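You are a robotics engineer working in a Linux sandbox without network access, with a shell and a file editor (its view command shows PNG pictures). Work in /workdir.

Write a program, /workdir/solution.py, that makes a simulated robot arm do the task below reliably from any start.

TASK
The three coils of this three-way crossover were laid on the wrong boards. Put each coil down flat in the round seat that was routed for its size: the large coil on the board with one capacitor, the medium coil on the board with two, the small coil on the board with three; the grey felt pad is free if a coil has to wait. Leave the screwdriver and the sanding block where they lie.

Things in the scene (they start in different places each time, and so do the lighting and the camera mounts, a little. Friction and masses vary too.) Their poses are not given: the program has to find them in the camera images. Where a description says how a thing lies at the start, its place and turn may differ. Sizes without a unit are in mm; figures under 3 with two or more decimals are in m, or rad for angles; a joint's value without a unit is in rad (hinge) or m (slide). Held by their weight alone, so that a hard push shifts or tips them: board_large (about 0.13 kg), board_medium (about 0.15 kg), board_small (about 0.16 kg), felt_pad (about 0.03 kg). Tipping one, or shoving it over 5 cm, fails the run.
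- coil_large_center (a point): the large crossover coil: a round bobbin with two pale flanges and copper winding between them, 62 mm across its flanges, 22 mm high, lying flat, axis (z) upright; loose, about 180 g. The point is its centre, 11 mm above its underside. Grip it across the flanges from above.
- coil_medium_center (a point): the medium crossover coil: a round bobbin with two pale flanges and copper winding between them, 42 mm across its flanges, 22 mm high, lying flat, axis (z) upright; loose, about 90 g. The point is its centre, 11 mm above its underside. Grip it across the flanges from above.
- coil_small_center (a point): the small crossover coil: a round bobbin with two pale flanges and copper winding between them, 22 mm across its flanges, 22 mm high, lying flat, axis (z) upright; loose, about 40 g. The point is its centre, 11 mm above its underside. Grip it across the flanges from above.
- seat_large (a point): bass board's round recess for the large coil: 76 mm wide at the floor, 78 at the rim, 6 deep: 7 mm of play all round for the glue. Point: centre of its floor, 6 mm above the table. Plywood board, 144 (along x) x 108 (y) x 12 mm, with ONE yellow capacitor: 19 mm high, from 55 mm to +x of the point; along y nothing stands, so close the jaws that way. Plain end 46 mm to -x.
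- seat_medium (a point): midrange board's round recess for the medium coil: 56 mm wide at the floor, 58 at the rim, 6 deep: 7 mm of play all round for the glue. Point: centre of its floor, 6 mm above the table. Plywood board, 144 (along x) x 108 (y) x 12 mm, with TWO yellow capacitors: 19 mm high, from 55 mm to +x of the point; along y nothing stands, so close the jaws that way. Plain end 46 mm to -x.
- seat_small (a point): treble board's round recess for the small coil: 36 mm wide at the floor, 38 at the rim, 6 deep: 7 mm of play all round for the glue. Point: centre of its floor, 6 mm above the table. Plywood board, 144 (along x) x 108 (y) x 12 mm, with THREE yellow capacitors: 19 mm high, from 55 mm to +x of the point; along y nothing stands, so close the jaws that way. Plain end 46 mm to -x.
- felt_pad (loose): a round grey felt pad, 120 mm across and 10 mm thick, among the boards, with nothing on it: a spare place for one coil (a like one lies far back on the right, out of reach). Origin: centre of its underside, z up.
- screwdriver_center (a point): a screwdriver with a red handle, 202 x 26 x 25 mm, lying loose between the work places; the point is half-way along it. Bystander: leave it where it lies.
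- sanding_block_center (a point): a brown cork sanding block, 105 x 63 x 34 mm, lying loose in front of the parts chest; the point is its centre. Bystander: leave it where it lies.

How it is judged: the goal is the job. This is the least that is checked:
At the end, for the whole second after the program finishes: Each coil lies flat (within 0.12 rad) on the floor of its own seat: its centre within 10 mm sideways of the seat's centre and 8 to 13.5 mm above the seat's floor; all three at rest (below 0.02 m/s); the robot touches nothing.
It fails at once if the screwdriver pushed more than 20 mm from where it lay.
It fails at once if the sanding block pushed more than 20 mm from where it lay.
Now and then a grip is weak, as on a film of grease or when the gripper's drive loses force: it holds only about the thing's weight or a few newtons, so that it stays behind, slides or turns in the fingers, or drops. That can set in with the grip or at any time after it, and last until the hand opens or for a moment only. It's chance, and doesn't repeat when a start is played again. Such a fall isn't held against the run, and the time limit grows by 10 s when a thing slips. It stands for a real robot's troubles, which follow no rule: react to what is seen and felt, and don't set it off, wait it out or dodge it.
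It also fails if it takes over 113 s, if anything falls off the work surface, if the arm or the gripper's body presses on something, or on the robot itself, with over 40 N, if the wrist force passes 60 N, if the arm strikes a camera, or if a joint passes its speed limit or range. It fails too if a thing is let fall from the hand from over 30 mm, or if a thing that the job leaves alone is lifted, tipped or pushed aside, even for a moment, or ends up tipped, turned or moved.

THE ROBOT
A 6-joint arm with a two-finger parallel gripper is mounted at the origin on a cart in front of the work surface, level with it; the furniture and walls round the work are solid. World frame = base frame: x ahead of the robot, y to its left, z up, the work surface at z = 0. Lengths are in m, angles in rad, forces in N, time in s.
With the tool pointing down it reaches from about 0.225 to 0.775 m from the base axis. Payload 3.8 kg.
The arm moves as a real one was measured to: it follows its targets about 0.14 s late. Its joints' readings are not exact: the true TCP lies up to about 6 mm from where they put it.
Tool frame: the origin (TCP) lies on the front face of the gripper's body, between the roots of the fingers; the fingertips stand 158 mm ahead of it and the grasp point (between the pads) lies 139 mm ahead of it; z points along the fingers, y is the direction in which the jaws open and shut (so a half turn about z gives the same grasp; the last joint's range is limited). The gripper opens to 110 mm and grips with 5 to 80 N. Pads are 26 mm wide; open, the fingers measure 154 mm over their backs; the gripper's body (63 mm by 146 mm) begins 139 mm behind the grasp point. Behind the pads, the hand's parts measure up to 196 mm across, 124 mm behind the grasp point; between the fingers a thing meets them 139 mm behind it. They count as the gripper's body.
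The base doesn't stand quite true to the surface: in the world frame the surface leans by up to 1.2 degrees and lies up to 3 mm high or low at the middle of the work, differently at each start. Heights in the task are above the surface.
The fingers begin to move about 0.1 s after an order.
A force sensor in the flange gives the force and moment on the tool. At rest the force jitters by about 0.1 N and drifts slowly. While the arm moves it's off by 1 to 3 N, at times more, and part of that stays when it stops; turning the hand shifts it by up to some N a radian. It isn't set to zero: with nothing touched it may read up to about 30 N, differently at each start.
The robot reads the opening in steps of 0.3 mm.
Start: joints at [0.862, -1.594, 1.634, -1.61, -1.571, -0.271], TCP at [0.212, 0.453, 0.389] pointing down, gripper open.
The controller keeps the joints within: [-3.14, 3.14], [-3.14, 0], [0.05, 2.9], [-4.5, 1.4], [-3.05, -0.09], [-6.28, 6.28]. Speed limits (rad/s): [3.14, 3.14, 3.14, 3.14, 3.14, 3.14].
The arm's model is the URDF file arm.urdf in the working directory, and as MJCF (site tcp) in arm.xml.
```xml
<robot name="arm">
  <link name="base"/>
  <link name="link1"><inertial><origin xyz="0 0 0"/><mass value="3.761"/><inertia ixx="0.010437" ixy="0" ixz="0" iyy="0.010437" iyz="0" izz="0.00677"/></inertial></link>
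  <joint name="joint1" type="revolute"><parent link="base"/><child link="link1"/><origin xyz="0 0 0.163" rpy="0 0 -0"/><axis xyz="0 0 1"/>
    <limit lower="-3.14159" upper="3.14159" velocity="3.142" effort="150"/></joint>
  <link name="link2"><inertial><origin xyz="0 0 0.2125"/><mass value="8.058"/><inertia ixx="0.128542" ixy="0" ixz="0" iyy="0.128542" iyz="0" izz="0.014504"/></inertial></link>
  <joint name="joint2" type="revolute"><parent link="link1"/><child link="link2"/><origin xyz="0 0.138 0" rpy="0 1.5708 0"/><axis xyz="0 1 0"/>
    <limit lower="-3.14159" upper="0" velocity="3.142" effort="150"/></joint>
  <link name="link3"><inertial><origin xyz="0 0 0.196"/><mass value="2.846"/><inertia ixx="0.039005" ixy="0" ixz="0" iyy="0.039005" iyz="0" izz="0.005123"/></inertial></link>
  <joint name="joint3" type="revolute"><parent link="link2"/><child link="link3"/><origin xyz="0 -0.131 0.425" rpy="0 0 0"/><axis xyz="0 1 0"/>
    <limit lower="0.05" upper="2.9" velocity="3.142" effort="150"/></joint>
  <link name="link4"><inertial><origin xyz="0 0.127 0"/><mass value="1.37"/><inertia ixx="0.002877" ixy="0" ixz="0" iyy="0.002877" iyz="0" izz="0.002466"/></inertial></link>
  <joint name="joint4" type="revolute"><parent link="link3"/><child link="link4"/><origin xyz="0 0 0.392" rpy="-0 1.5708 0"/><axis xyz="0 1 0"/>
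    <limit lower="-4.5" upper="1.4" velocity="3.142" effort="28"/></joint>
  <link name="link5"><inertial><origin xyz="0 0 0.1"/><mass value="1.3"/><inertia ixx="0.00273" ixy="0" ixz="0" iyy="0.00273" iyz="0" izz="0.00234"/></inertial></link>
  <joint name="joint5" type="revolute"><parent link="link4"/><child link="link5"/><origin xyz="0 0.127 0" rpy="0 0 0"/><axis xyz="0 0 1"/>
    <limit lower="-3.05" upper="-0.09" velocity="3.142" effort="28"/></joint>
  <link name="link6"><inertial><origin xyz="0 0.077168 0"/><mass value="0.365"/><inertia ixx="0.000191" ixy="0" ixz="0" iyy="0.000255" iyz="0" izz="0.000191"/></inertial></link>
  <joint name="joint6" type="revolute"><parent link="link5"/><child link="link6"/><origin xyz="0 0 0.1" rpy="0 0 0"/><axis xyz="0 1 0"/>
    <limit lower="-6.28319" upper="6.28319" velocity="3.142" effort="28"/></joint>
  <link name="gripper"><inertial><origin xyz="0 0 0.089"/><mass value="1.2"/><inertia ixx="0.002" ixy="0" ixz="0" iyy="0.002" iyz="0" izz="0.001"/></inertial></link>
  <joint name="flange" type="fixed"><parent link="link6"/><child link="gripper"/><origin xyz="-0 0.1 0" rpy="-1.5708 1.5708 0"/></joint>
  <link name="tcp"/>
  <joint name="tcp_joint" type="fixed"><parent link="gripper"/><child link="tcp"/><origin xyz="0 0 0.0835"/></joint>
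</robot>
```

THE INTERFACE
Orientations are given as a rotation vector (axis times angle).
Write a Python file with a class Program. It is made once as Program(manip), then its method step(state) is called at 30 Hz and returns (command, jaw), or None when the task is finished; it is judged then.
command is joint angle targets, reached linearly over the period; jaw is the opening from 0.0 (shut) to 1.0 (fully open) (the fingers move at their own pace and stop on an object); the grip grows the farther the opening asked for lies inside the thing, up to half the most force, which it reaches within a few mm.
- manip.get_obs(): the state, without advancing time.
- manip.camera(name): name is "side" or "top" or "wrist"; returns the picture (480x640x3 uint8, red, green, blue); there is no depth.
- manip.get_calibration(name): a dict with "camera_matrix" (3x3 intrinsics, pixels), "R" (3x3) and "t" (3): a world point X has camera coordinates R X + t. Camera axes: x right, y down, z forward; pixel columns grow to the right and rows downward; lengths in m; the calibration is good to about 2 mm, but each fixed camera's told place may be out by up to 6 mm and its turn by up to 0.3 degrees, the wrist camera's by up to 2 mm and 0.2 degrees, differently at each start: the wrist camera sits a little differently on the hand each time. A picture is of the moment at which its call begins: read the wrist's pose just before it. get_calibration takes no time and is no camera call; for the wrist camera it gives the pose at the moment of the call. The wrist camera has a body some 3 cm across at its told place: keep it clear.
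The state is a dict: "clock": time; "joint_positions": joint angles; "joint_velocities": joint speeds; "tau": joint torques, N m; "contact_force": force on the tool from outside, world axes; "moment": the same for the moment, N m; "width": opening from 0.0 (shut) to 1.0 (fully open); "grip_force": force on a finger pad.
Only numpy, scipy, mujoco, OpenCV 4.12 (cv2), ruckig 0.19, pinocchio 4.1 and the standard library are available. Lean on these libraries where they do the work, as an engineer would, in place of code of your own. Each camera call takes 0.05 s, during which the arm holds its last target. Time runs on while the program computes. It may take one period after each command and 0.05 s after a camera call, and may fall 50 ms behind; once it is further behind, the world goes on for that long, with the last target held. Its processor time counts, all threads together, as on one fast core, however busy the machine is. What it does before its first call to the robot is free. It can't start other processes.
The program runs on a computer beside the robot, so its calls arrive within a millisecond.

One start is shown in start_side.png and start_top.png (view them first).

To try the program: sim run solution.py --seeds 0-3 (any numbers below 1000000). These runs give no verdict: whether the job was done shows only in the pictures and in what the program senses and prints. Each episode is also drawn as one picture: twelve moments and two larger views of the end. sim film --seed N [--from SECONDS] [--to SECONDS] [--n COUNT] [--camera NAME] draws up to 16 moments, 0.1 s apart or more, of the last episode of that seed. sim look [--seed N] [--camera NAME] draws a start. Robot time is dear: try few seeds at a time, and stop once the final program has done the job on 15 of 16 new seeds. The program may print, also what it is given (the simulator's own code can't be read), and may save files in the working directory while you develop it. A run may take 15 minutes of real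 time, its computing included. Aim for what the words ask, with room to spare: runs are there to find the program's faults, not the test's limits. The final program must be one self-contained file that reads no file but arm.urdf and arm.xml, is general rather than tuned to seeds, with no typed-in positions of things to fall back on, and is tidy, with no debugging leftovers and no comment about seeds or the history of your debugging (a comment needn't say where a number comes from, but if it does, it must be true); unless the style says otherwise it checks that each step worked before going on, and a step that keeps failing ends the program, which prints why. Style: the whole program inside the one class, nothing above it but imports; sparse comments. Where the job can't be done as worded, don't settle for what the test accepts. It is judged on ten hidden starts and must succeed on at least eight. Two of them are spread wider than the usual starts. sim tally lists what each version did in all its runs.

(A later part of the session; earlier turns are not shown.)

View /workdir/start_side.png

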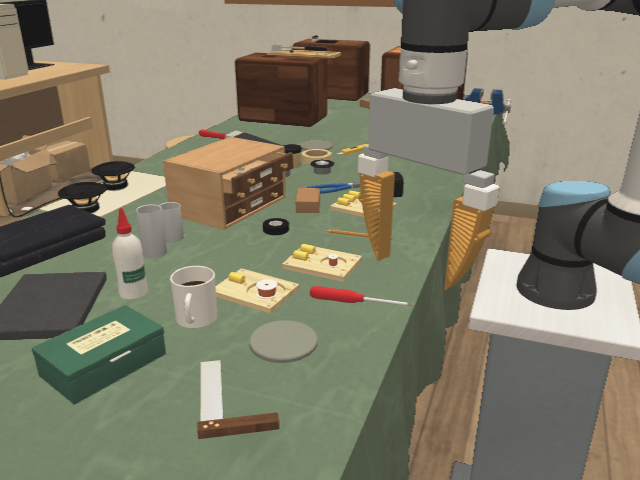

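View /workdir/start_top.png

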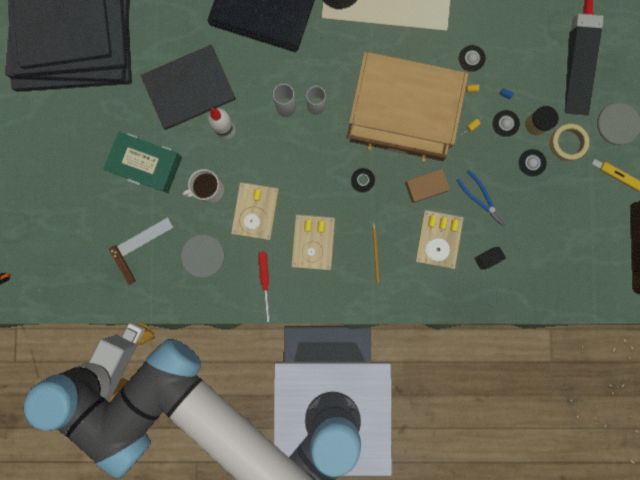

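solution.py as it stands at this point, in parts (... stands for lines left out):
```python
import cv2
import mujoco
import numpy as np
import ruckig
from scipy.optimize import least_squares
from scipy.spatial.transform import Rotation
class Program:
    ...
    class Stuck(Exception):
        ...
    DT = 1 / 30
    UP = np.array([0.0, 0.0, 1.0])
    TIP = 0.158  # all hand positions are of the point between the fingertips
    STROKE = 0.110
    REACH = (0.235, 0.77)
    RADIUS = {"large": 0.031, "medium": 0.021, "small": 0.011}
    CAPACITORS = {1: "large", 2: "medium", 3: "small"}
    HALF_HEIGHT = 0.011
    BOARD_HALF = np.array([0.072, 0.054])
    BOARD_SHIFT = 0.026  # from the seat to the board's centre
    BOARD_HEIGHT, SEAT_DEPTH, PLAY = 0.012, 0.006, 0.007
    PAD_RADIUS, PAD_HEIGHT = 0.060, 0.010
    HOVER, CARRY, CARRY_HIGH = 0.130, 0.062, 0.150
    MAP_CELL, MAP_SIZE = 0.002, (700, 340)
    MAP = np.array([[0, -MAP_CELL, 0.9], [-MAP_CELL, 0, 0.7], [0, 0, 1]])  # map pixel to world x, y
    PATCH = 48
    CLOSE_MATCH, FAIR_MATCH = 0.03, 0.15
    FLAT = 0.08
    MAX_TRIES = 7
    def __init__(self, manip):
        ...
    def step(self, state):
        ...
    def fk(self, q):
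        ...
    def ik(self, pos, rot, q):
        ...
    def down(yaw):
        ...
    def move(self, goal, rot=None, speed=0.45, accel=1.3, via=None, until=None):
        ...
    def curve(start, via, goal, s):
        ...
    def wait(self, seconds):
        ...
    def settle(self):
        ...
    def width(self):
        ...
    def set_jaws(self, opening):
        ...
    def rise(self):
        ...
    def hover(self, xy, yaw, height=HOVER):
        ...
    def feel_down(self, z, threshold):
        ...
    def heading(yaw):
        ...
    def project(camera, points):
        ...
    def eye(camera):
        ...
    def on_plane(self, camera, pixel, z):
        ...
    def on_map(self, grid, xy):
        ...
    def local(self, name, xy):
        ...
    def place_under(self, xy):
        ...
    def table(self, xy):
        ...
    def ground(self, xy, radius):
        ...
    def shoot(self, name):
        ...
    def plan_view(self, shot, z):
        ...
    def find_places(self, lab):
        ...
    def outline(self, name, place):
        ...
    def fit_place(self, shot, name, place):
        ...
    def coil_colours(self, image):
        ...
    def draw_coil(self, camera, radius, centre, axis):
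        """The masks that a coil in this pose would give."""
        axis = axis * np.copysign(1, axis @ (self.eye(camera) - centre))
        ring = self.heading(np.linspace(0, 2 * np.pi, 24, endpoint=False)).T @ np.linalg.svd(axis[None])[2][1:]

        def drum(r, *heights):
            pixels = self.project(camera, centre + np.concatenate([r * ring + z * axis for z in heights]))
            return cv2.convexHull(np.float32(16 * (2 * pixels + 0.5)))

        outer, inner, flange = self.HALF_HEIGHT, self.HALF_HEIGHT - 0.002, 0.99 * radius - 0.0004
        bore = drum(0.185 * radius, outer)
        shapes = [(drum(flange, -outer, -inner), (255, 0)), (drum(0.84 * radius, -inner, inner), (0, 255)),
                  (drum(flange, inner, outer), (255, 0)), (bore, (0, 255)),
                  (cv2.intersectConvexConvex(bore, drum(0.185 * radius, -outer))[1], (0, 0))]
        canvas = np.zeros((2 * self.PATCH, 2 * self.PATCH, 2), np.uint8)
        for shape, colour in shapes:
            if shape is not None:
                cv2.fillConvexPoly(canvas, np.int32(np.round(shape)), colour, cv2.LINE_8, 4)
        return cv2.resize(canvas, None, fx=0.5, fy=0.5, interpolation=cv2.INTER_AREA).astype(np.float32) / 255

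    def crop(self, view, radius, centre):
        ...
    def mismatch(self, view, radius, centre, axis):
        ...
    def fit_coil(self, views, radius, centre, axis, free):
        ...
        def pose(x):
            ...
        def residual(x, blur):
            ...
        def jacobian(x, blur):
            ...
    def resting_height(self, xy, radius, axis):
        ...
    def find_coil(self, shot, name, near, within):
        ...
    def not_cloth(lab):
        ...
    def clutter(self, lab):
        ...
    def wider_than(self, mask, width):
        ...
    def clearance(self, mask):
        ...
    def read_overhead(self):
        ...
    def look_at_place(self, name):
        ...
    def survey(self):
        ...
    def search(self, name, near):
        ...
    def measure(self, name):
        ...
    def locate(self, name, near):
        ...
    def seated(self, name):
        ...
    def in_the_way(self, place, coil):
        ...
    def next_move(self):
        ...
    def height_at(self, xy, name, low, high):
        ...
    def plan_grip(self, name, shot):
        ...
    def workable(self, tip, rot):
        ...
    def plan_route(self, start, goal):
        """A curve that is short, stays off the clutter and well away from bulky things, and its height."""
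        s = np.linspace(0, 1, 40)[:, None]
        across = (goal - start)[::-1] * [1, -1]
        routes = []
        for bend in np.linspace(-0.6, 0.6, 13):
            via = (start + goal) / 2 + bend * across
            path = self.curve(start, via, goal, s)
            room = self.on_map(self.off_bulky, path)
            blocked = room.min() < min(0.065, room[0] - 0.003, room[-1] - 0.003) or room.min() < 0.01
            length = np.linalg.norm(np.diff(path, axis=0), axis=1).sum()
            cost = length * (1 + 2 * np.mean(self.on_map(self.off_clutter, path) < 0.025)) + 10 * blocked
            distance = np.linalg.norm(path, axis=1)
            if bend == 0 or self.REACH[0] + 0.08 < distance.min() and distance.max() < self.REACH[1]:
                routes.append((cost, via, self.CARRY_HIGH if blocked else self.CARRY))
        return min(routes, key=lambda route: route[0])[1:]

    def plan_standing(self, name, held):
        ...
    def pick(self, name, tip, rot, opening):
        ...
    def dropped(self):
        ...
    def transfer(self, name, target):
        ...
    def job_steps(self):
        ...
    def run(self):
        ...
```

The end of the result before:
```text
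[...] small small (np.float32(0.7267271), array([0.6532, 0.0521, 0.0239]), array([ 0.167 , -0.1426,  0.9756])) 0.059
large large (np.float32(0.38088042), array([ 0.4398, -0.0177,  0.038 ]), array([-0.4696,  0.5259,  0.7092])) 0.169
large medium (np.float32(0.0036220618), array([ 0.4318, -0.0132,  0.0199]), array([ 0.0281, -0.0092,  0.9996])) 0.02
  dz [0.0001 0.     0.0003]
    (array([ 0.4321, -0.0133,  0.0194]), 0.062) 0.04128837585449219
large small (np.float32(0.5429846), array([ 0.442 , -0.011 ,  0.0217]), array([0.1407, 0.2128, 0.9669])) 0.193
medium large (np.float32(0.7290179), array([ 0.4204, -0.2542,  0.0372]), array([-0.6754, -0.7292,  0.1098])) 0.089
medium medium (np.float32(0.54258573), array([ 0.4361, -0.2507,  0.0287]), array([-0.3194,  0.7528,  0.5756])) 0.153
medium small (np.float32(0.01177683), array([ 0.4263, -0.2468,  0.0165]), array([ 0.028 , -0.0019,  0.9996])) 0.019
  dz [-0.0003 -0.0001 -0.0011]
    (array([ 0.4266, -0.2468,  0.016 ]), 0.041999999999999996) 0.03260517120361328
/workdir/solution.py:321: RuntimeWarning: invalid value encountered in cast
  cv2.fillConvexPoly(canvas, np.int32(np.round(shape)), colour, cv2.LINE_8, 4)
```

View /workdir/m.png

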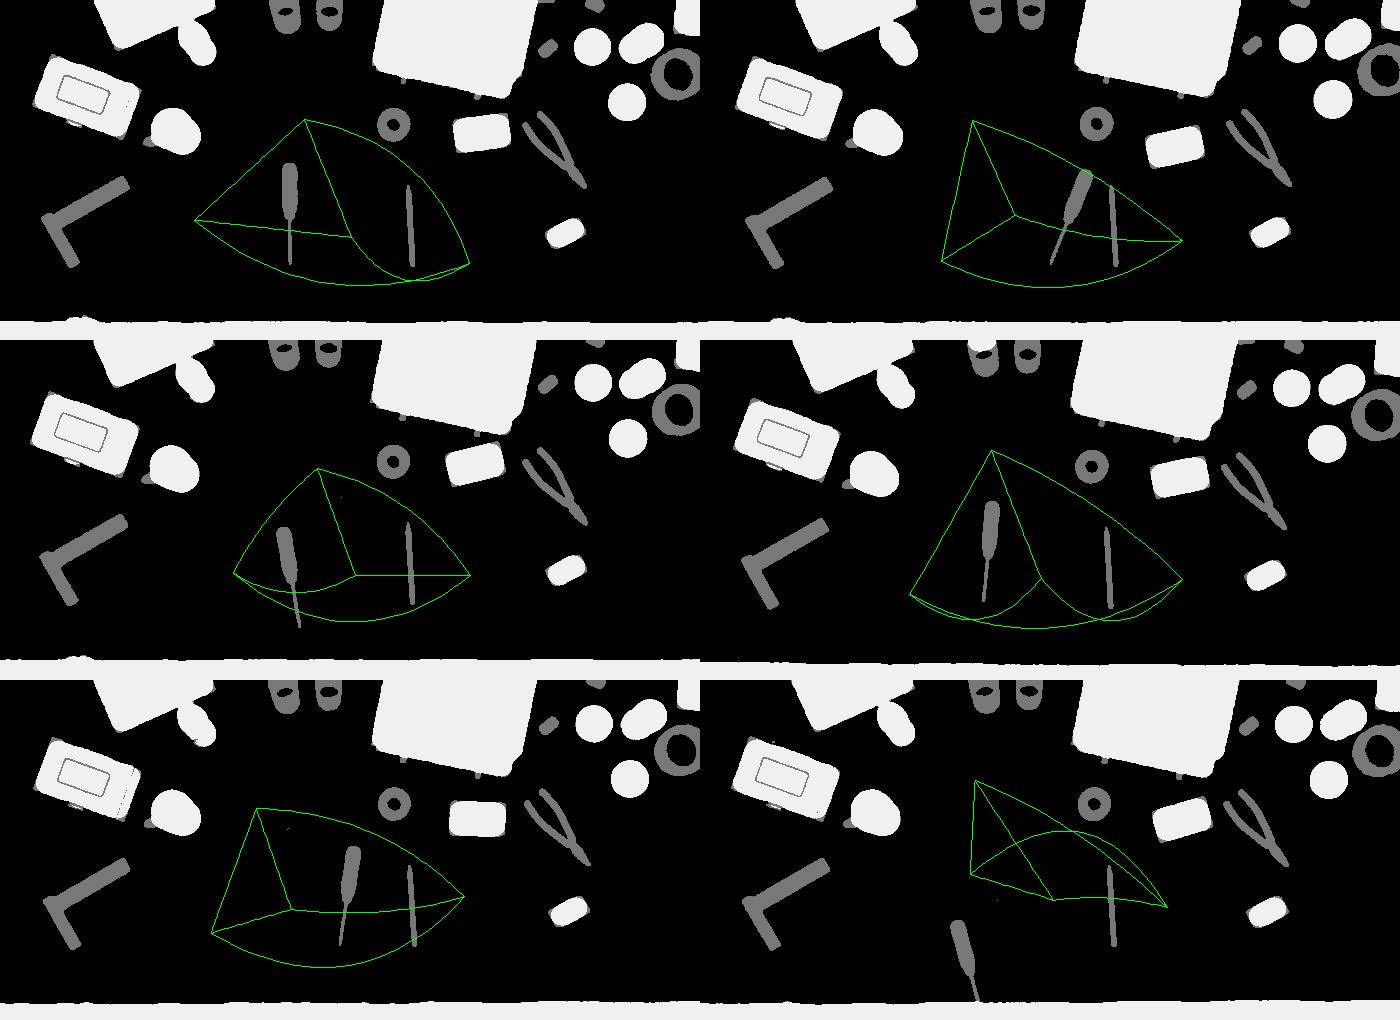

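```bash
cd /workdir; python - <<'E'
s=open('solution.py').read()
s=s.replace("            if shape is not None:\n","            if shape is not None and np.isfinite(shape).all():\n")
s=s.replace("""            cost = length * (1 + 2 * np.mean(self.on_map(self.off_clutter, path) < 0.025)) + 10 * blocked
""","""            risk = 2 * np.mean(self.on_map(self.off_clutter, path) < 0.025) + np.mean(room < 0.1)
            cost = length * (1 + risk) + 10 * blocked
""")
open('solution.py','w').write(s)
E
cat > dbg_tail.py <<'E'

import pickle,time
np.set_printoptions(precision=4,suppress=True,linewidth=170)
Base=Program
class Program(Base):
    def __init__(s,m):
        s.rec={'shots':[],'log':[]}; super().__init__(m)
    def T(s): return f"[{s.state['clock']:.1f}]"
    def shoot(s,n):
        r=super().shoot(n); s.rec['shots'].append((s.state['clock'],n,r,{k:v.copy() for k,v in s.places.items()})); return r
    def step(s,st):
        s.rec['log'].append(np.r_[st['clock'],s.pos,s.opening,st['width']*.11,st['grip_force'],st['contact_force']])
        r=super().step(st)
        if r is None or len(s.rec['log'])%600==0:
            if not hasattr(s,'fn'): s.fn=f'data/r_{time.time_ns()}.pkl'
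            pickle.dump(s.rec,open(s.fn,'wb'))
        if r is None: print(s.fn,'final mm',{k:(1000*s.local(k,c[:2])).round(1) for k,(c,a) in s.coils.items()})
        return r
    def find_coil(s,shot,name,*a):
        r=super().find_coil(shot,name,*a); s.last=r[0]; return r
    def measure(s,name):
        r=yield from super().measure(name)
        if VERBOSE or s.last>0.025: print(s.T(),'measure',name,s.coils.get(name),round(float(s.last),3))
        return r
    def feel_down(s,z,t):
        r=yield from super().feel_down(z,t)
        if VERBOSE or (t>3.5)==bool(r): print(s.T(),'feel','pick' if t>3.5 else 'place',r,round(1000*(s.pos[2]-z),1),'w',round(s.width()*1000,1),'gf',round(s.state['grip_force'],1))
        return r
    def transfer(s,n,t):
        if VERBOSE: print(s.T(),'transfer',n,t)
        return (yield from super().transfer(n,t))
E
mk(){ (cat solution.py; echo "VERBOSE=$1"; cat dbg_tail.py) > dbg.py; }; mk 1; sim run dbg.py --seeds 0-1
```

```text
seed 0: ran (44.07 s, 0.72 s of it while the program computed)
  peaks (forces smoothed over 0.04 s; joint_speed as a share of its limit): {'wrist_N': 1.97, 'joint_speed': 0.46}
  printed:
    [6.3] transfer medium pad
    [7.9] measure medium (array([0.4563, 0.0924, 0.0254]), array([0., 0., 1.])) 0.003
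    [10.6] feel pick False 0.0 w 62.1 gf 0.0
    No firm grip on the medium coil.
    [12.6] measure medium (array([0.4565, 0.0929, 0.025 ]), array([0., 0., 1.])) 0.003
    [12.6] transfer medium pad
    [12.9] measure medium (array([0.4565, 0.0929, 0.0253]), array([0., 0., 1.])) 0.003
    [15.6] feel pick False 0.0 w 62.1 gf 0.0
    No firm grip on the medium coil.
    [17.6] measure medium (array([0.4566, 0.0934, 0.0247]), array([0., 0., 1.])) 0.003
    [17.6] transfer medium pad
    [17.9] measure medium (array([0.4567, 0.0934, 0.0252]), array([0., 0., 1.])) 0.003
    [20.6] feel pick False 0.0 w 62.1 gf 0.0
    No firm grip on the medium coil.
    [22.6] measure medium (array([0.4567, 0.0939, 0.0253]), array([0., 0., 1.])) 0.003
    [22.6] transfer medium pad
    [23.0] measure medium (array([0.4567, 0.0939, 0.0253]), array([0., 0., 1.])) 0.003
    [25.7] feel pick False 0.0 w 62.1 gf 0.0
    No firm grip on the medium coil.
    [27.7] measure medium (array([0.4567, 0.0943, 0.0246]), array([0., 0., 1.])) 0.003
    [27.7] transfer medium pad
    [28.0] measure medium (array([0.4569, 0.0944, 0.0252]), array([0., 0., 1.])) 0.002
    [30.7] feel pick False 0.0 w 62.1 gf 0.0
    No firm grip on the medium coil.
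    [32.7] measure medium (array([0.457 , 0.0949, 0.0253]), array([0., 0., 1.])) 0.002
    [32.7] transfer medium pad
    [33.1] measure medium (array([0.4569, 0.0949, 0.0253]), array([0., 0., 1.])) 0.003
    [35.7] feel pick False 0.0 w 62.1 gf 0.0
    No firm grip on the medium coil.
    [37.7] measure medium (array([0.4569, 0.0954, 0.0246]), array([0., 0., 1.])) 0.003
    [37.7] transfer medium pad
    [38.1] measure medium (array([0.4571, 0.0953, 0.0252]), array([0., 0., 1.])) 0.003
    [40.7] feel pick False 0.0 w 62.1 gf 0.0
    No firm grip on the medium coil.
    [42.7] measure medium (array([0.4572, 0.0958, 0.0253]), array([0., 0., 1.])) 0.003
    Stopped: the medium coil is not in its seat after 7 tries.
    data/r_1799216161086759104.pkl final mm {'small': array([-287.1,  -13.3]), 'large': array([165.1, 144.1]), 'medium': array([  79.1, -161.3])}
seed 1: ran (25.08 s, 0.57 s of it while the program computed)
  peaks (forces smoothed over 0.04 s; joint_speed as a share of its limit): {'wrist_N': 1.97, 'joint_speed': 0.43}
  printed:
    [6.0] transfer medium pad
    [9.6] measure medium (array([0.348 , 0.3716, 0.0141]), array([-0.0731,  0.0729,  0.9947])) 0.008
    [12.7] feel pick False 0.0 w 62.1 gf 0.0
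    [18.8] feel place False 0.0 w 37.9 gf 15.0
    [21.8] measure medium (array([0.7133, 0.1055, 0.0096]), array([-0.1016,  0.0845,  0.9912])) 0.002
    [21.8] transfer large large
    [23.7] measure large (array([0.506 , 0.0924, 0.0075]), array([0.4148, 0.057 , 0.9081])) 0.004
    Stopped: there is no room for the fingers beside the large coil.
    data/r_1799216160646636439.pkl final mm {'small': array([ -94.7, -404.4]), 'medium': array([270.3, 422.4]), 'large': array([  96.4, -300.8])}
seed 0 drawn, picture: /workdir/pics/film_17_0.png
seed 1 drawn, picture: /workdir/pics/film_17_1.png
2 run
```

```bash
cd /workdir; python -c "
import pickle,numpy as np,cv2
np.set_printoptions(precision=4,suppress=True,linewidth=170)
d=pickle.load(open('data/r_1799216161086759104.pkl','rb')); L=np.array(d['log']); print(L[(L[:,0]>10.5)&(L[:,0]<11.8)][:,[0,3,4,5,6,7,8,9]])
d=pickle.load(open('data/r_1799216160646636439.pkl','rb')); L=np.array(d['log']); print(L[(L[:,0]>12.6)&(L[:,0]<19.8)][::4,[0,3,4,5,6,7,8,9]])
print(d['shots'][-1][3]); T=[s[2][0][...,::-1] for s in d['shots']]; print([s[0] for s in d['shots']]); T+=[T[0]*0]*3
cv2.imwrite('m.png',np.vstack([np.hstack(T[i:i+3]) for i in (0,3,6,9)]))
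"
```

View /workdir/m.png

```text
[[ 10.5333   0.0249   0.062    0.0621   0.      10.9727   8.2098 -21.773 ]
 [ 10.5667   0.0249   0.062    0.0621   0.      10.8928   7.9802 -21.7032]
 [ 10.6      0.0249   0.03     0.0621   0.      11.2677   8.1849 -21.4738]
 [ 10.6333   0.0249   0.03     0.0621   0.      11.2111   7.9156 -21.4673]
 [ 10.6667   0.0249   0.03     0.0621   0.      11.3575   8.0563 -21.3959]
 [ 10.7      0.0249   0.03     0.0572   0.      11.3752   8.1411 -21.4632]
 [ 10.7333   0.0249   0.03     0.0479   0.      11.0786   8.0712 -21.6747]
 [ 10.7667   0.0249   0.03     0.0389  12.8309  11.3241  11.1795 -21.1686]
 [ 10.8      0.0249   0.03     0.0379  40.      10.7688   8.2235 -20.9443]
 [ 10.8333   0.0249   0.03     0.0379  40.      10.6202   8.1595 -20.5945]
 [ 10.8667   0.0249   0.03     0.0379  40.0002  10.7114   8.2446 -20.5686]
 [ 10.9      0.0249   0.03     0.0379  40.0004  10.6901   8.3066 -20.4144]
 [ 10.9333   0.0249   0.062    0.0379  40.0003  10.6997   8.1189 -20.6141]
 [ 10.9667   0.0249   0.062    0.0379  40.0003  10.6077   8.2668 -20.5171]
 [ 11.       0.0249   0.062    0.0379  40.0001  10.8589   8.2623 -20.7292]
 [ 11.0333   0.0249   0.062    0.0428   0.      11.0042   8.0786 -21.3205]
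 [ 11.0667   0.0249   0.062    0.0514   0.      11.0257   8.2641 -21.4081]
 [ 11.1      0.0249   0.062    0.0566   0.      11.0172   7.9384 -21.4061]
 [ 11.1333   0.0249   0.062    0.0595   0.      11.0976   7.8695 -21.5475]
 [ 11.1667   0.0249   0.062    0.0608   0.      10.7962   8.1161 -21.3563]
 [ 11.2      0.0249   0.062    0.0614   0.      11.0634   8.1225 -21.3925]
 [ 11.2333   0.0249   0.062    0.0617   0.      11.0564   8.2564 -21.4672]
 [ 11.2667   0.0249   0.062    0.0617   0.      10.955    8.1744 -21.4462]
 [ 11.3      0.0249   0.062    0.0621   0.      10.9854   8.0968 -21.3711]
 [ 11.3333   0.0249   0.062    0.0621   0.      10.8907   8.1127 -21.4442]
 [ 11.3667   0.025    0.062    0.0621   0.      10.7846   8.1394 -21.3584]
 [ 11.4      0.0254   0.062    0.0621   0.      10.8545   8.0388 -21.2698]
 [ 11.4333   0.0266   0.062    0.0621   0.      11.0361   8.3151 -21.7528]
 [ 11.4667   0.029    0.062    0.0621   0.      10.8168   8.0745 -22.3862]
 [ 11.5      0.0328   0.062    0.0621   0.      10.9024   8.183  -23.0537]
 [ 11.5333   0.038    0.062    0.0621   0.      10.8902   8.0972 -22.6938]
 [ 11.5667   0.0447   0.062    0.0621   0.      10.8624   8.3544 -23.7574]
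 [ 11.6      0.0527   0.062    0.0621   0.      10.3706   8.0445 -23.3714]
 [ 11.6333   0.0618   0.062    0.0621   0.      10.7127   7.5344 -22.8072]
 [ 11.6667   0.0714   0.062    0.0621   0.      10.9164   7.463  -23.5355]
 [ 11.7      0.0813   0.062    0.0621   0.      10.7128   7.6324 -23.2883]
 [ 11.7333   0.0911   0.062    0.0621   0.      11.8275   7.0801 -22.7765]
 [ 11.7667   0.1003   0.062    0.0621   0.      10.9149   7.6646 -22.8931]]
[[ 12.6167   0.0218   0.062    0.0621   0.      -3.4241  -9.9072  -4.7728]
 [ 12.75     0.0216   0.03     0.0621   0.      -4.0415 -10.2297  -5.1134]
 [ 12.8833   0.0216   0.03     0.0389  15.6531  -3.041   -9.6306  -5.254 ]
 [ 13.0167   0.0216   0.03     0.0383  40.0008  -3.9284 -10.4257  -4.5386]
 [ 13.15     0.0242   0.03     0.0379  15.3974  -3.8744 -10.2133  -6.1269]
 [ 13.2833   0.0386   0.03     0.0379  15.037   -2.994   -9.5457  -7.2953]
 [ 13.4167   0.0599   0.03     0.0379  15.0352  -3.7484 -10.4879  -7.16  ]
 [ 13.55     0.0739   0.03     0.0379  15.0353  -3.4248  -9.7352  -5.4979]
 [ 13.6833   0.0761   0.03     0.0379  15.0352  -3.2615 -10.2901  -5.6532]
 [ 13.8167   0.0761   0.03     0.0379  15.0352  -3.0164  -9.9996  -6.7842]
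 [ 13.95     0.076    0.03     0.0379  15.0352  -4.1243  -8.8069  -6.2664]
 [ 14.0833   0.0758   0.03     0.0379  15.0351  -2.9678  -9.2755  -5.9749]
 [ 14.2167   0.0755   0.03     0.0379  15.035   -3.823  -10.5686  -5.7383]
 [ 14.35     0.0753   0.03     0.0379  15.0349  -3.5995 -10.5446  -5.8147]
 [ 14.4833   0.075    0.03     0.0379  15.0349  -4.3678  -9.968   -7.0445]
 [ 14.6167   0.0748   0.03     0.0379  15.0349  -3.7177 -10.3545  -6.3392]
 [ 14.75     0.0745   0.03     0.0379  15.035   -3.1434 -11.1594  -6.9272]
 [ 14.8833   0.0743   0.03     0.0379  15.0348  -3.0112 -11.4343  -5.2434]
 [ 15.0167   0.074    0.03     0.0379  15.035   -3.4119 -12.1558  -5.9678]
 [ 15.15     0.0738   0.03     0.0379  15.035   -3.6176 -12.1373  -6.5674]
 [ 15.2833   0.0735   0.03     0.0379  15.035   -3.4267 -10.8079  -6.4284]
 [ 15.4167   0.0733   0.03     0.0379  15.035   -2.3908 -12.4299  -5.2401]
 [ 15.55     0.073    0.03     0.0379  15.035   -3.7041 -11.6453  -6.1065]
 [ 15.6833   0.0728   0.03     0.0379  15.0349  -3.2581 -11.3331  -7.3858]
 [ 15.8167   0.0725   0.03     0.0379  15.035   -3.2408 -11.9259  -7.2813]
 [ 15.95     0.0723   0.03     0.0379  15.0349  -2.4538 -12.7791  -6.0588]
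 [ 16.0833   0.0721   0.03     0.0379  15.0349  -3.021  -13.4089  -7.013 ]
 [ 16.2167   0.0718   0.03     0.0379  15.0349  -3.379  -12.6086  -6.5554]
 [ 16.35     0.0716   0.03     0.0379  15.035   -2.8442 -12.9934  -6.4154]
 [ 16.4833   0.0714   0.03     0.0379  15.0349  -1.6315 -12.8655  -6.76  ]
 [ 16.6167   0.0714   0.03     0.0379  15.0351  -0.4271 -12.2043  -6.2245]
 [ 16.75     0.071    0.03     0.0379  15.0351  -1.7757 -12.3597  -6.0478]
 [ 16.8833   0.0636   0.03     0.0379  15.0351  -1.718  -12.7708  -5.5496]
 [ 17.0167   0.0503   0.03     0.0379  15.0351  -1.4988 -12.8061  -5.4449]
 [ 17.15     0.0445   0.03     0.0379  15.035   -1.3223 -11.8546  -6.8775]
 [ 17.2833   0.0444   0.03     0.0379  15.0351  -1.4883 -12.8265  -6.3187]
 [ 17.4167   0.0444   0.03     0.0379  15.0351  -1.643  -12.5783  -6.4119]
 [ 17.55     0.0444   0.03     0.0379  15.0352  -1.5794 -12.7111  -6.2788]
 [ 17.6833   0.0428   0.03     0.0379  15.0352  -1.8751 -12.5893  -6.2541]
 [ 17.8167   0.0408   0.03     0.0379  15.0352  -1.7497 -12.2876  -6.1512]
 [ 17.95     0.0388   0.03     0.0379  15.0351  -1.9286 -12.3916  -6.1758]
 [ 18.0833   0.0368   0.03     0.0379  15.0352  -1.6734 -12.5394  -6.1604]
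 [ 18.2167   0.0348   0.03     0.0379  15.0352  -1.6623 -13.0271  -5.5831]
 [ 18.35     0.0328   0.03     0.0379  15.035   -1.5953 -12.5796  -5.7325]
 [ 18.4833   0.0308   0.03     0.0379  15.0352  -2.0246 -12.6135  -5.9464]
 [ 18.6167   0.0288   0.03     0.0379  15.0351  -1.5142 -12.3821  -6.1743]
 [ 18.75     0.0274   0.03     0.0379  15.0351  -1.4556 -12.9239  -6.0132]
 [ 18.8833   0.0282   0.03     0.0379  15.0352  -1.5411 -12.8697  -6.2345]
 [ 19.0167   0.0284   0.058    0.0379  15.0351  -1.5901 -13.0077  -6.0898]
 [ 19.15     0.0284   0.058    0.054    0.      -1.644  -13.1101  -5.6295]
 [ 19.2833   0.0284   0.058    0.0579   0.      -1.7537 -12.9528  -5.5367]
 [ 19.4167   0.0289   0.058    0.0579   0.      -1.577  -13.0349  -5.5927]
 [ 19.55     0.0415   0.058    0.0579   0.      -1.5694 -12.6879  -6.9398]
 [ 19.6833   0.0747   0.058    0.0579   0.      -3.1039 -13.2567  -7.4411]]
{'large': array([0.3504, 0.3672, 0.0186, 0.2053]), 'medium': array([ 0.4298, -0.3082,  0.0186, -0.0314]), 'small': array([0.5148, 0.0961, 0.0162, 0.0249]), 'pad': array([0.7109, 0.1038, 0.0117, 0.    ])}
[0.0, 1.3917, 2.9583, 4.2167, 6.0333, 8.55, 9.6333, 20.8167, 21.7667, 22.6833, 23.7333]
```

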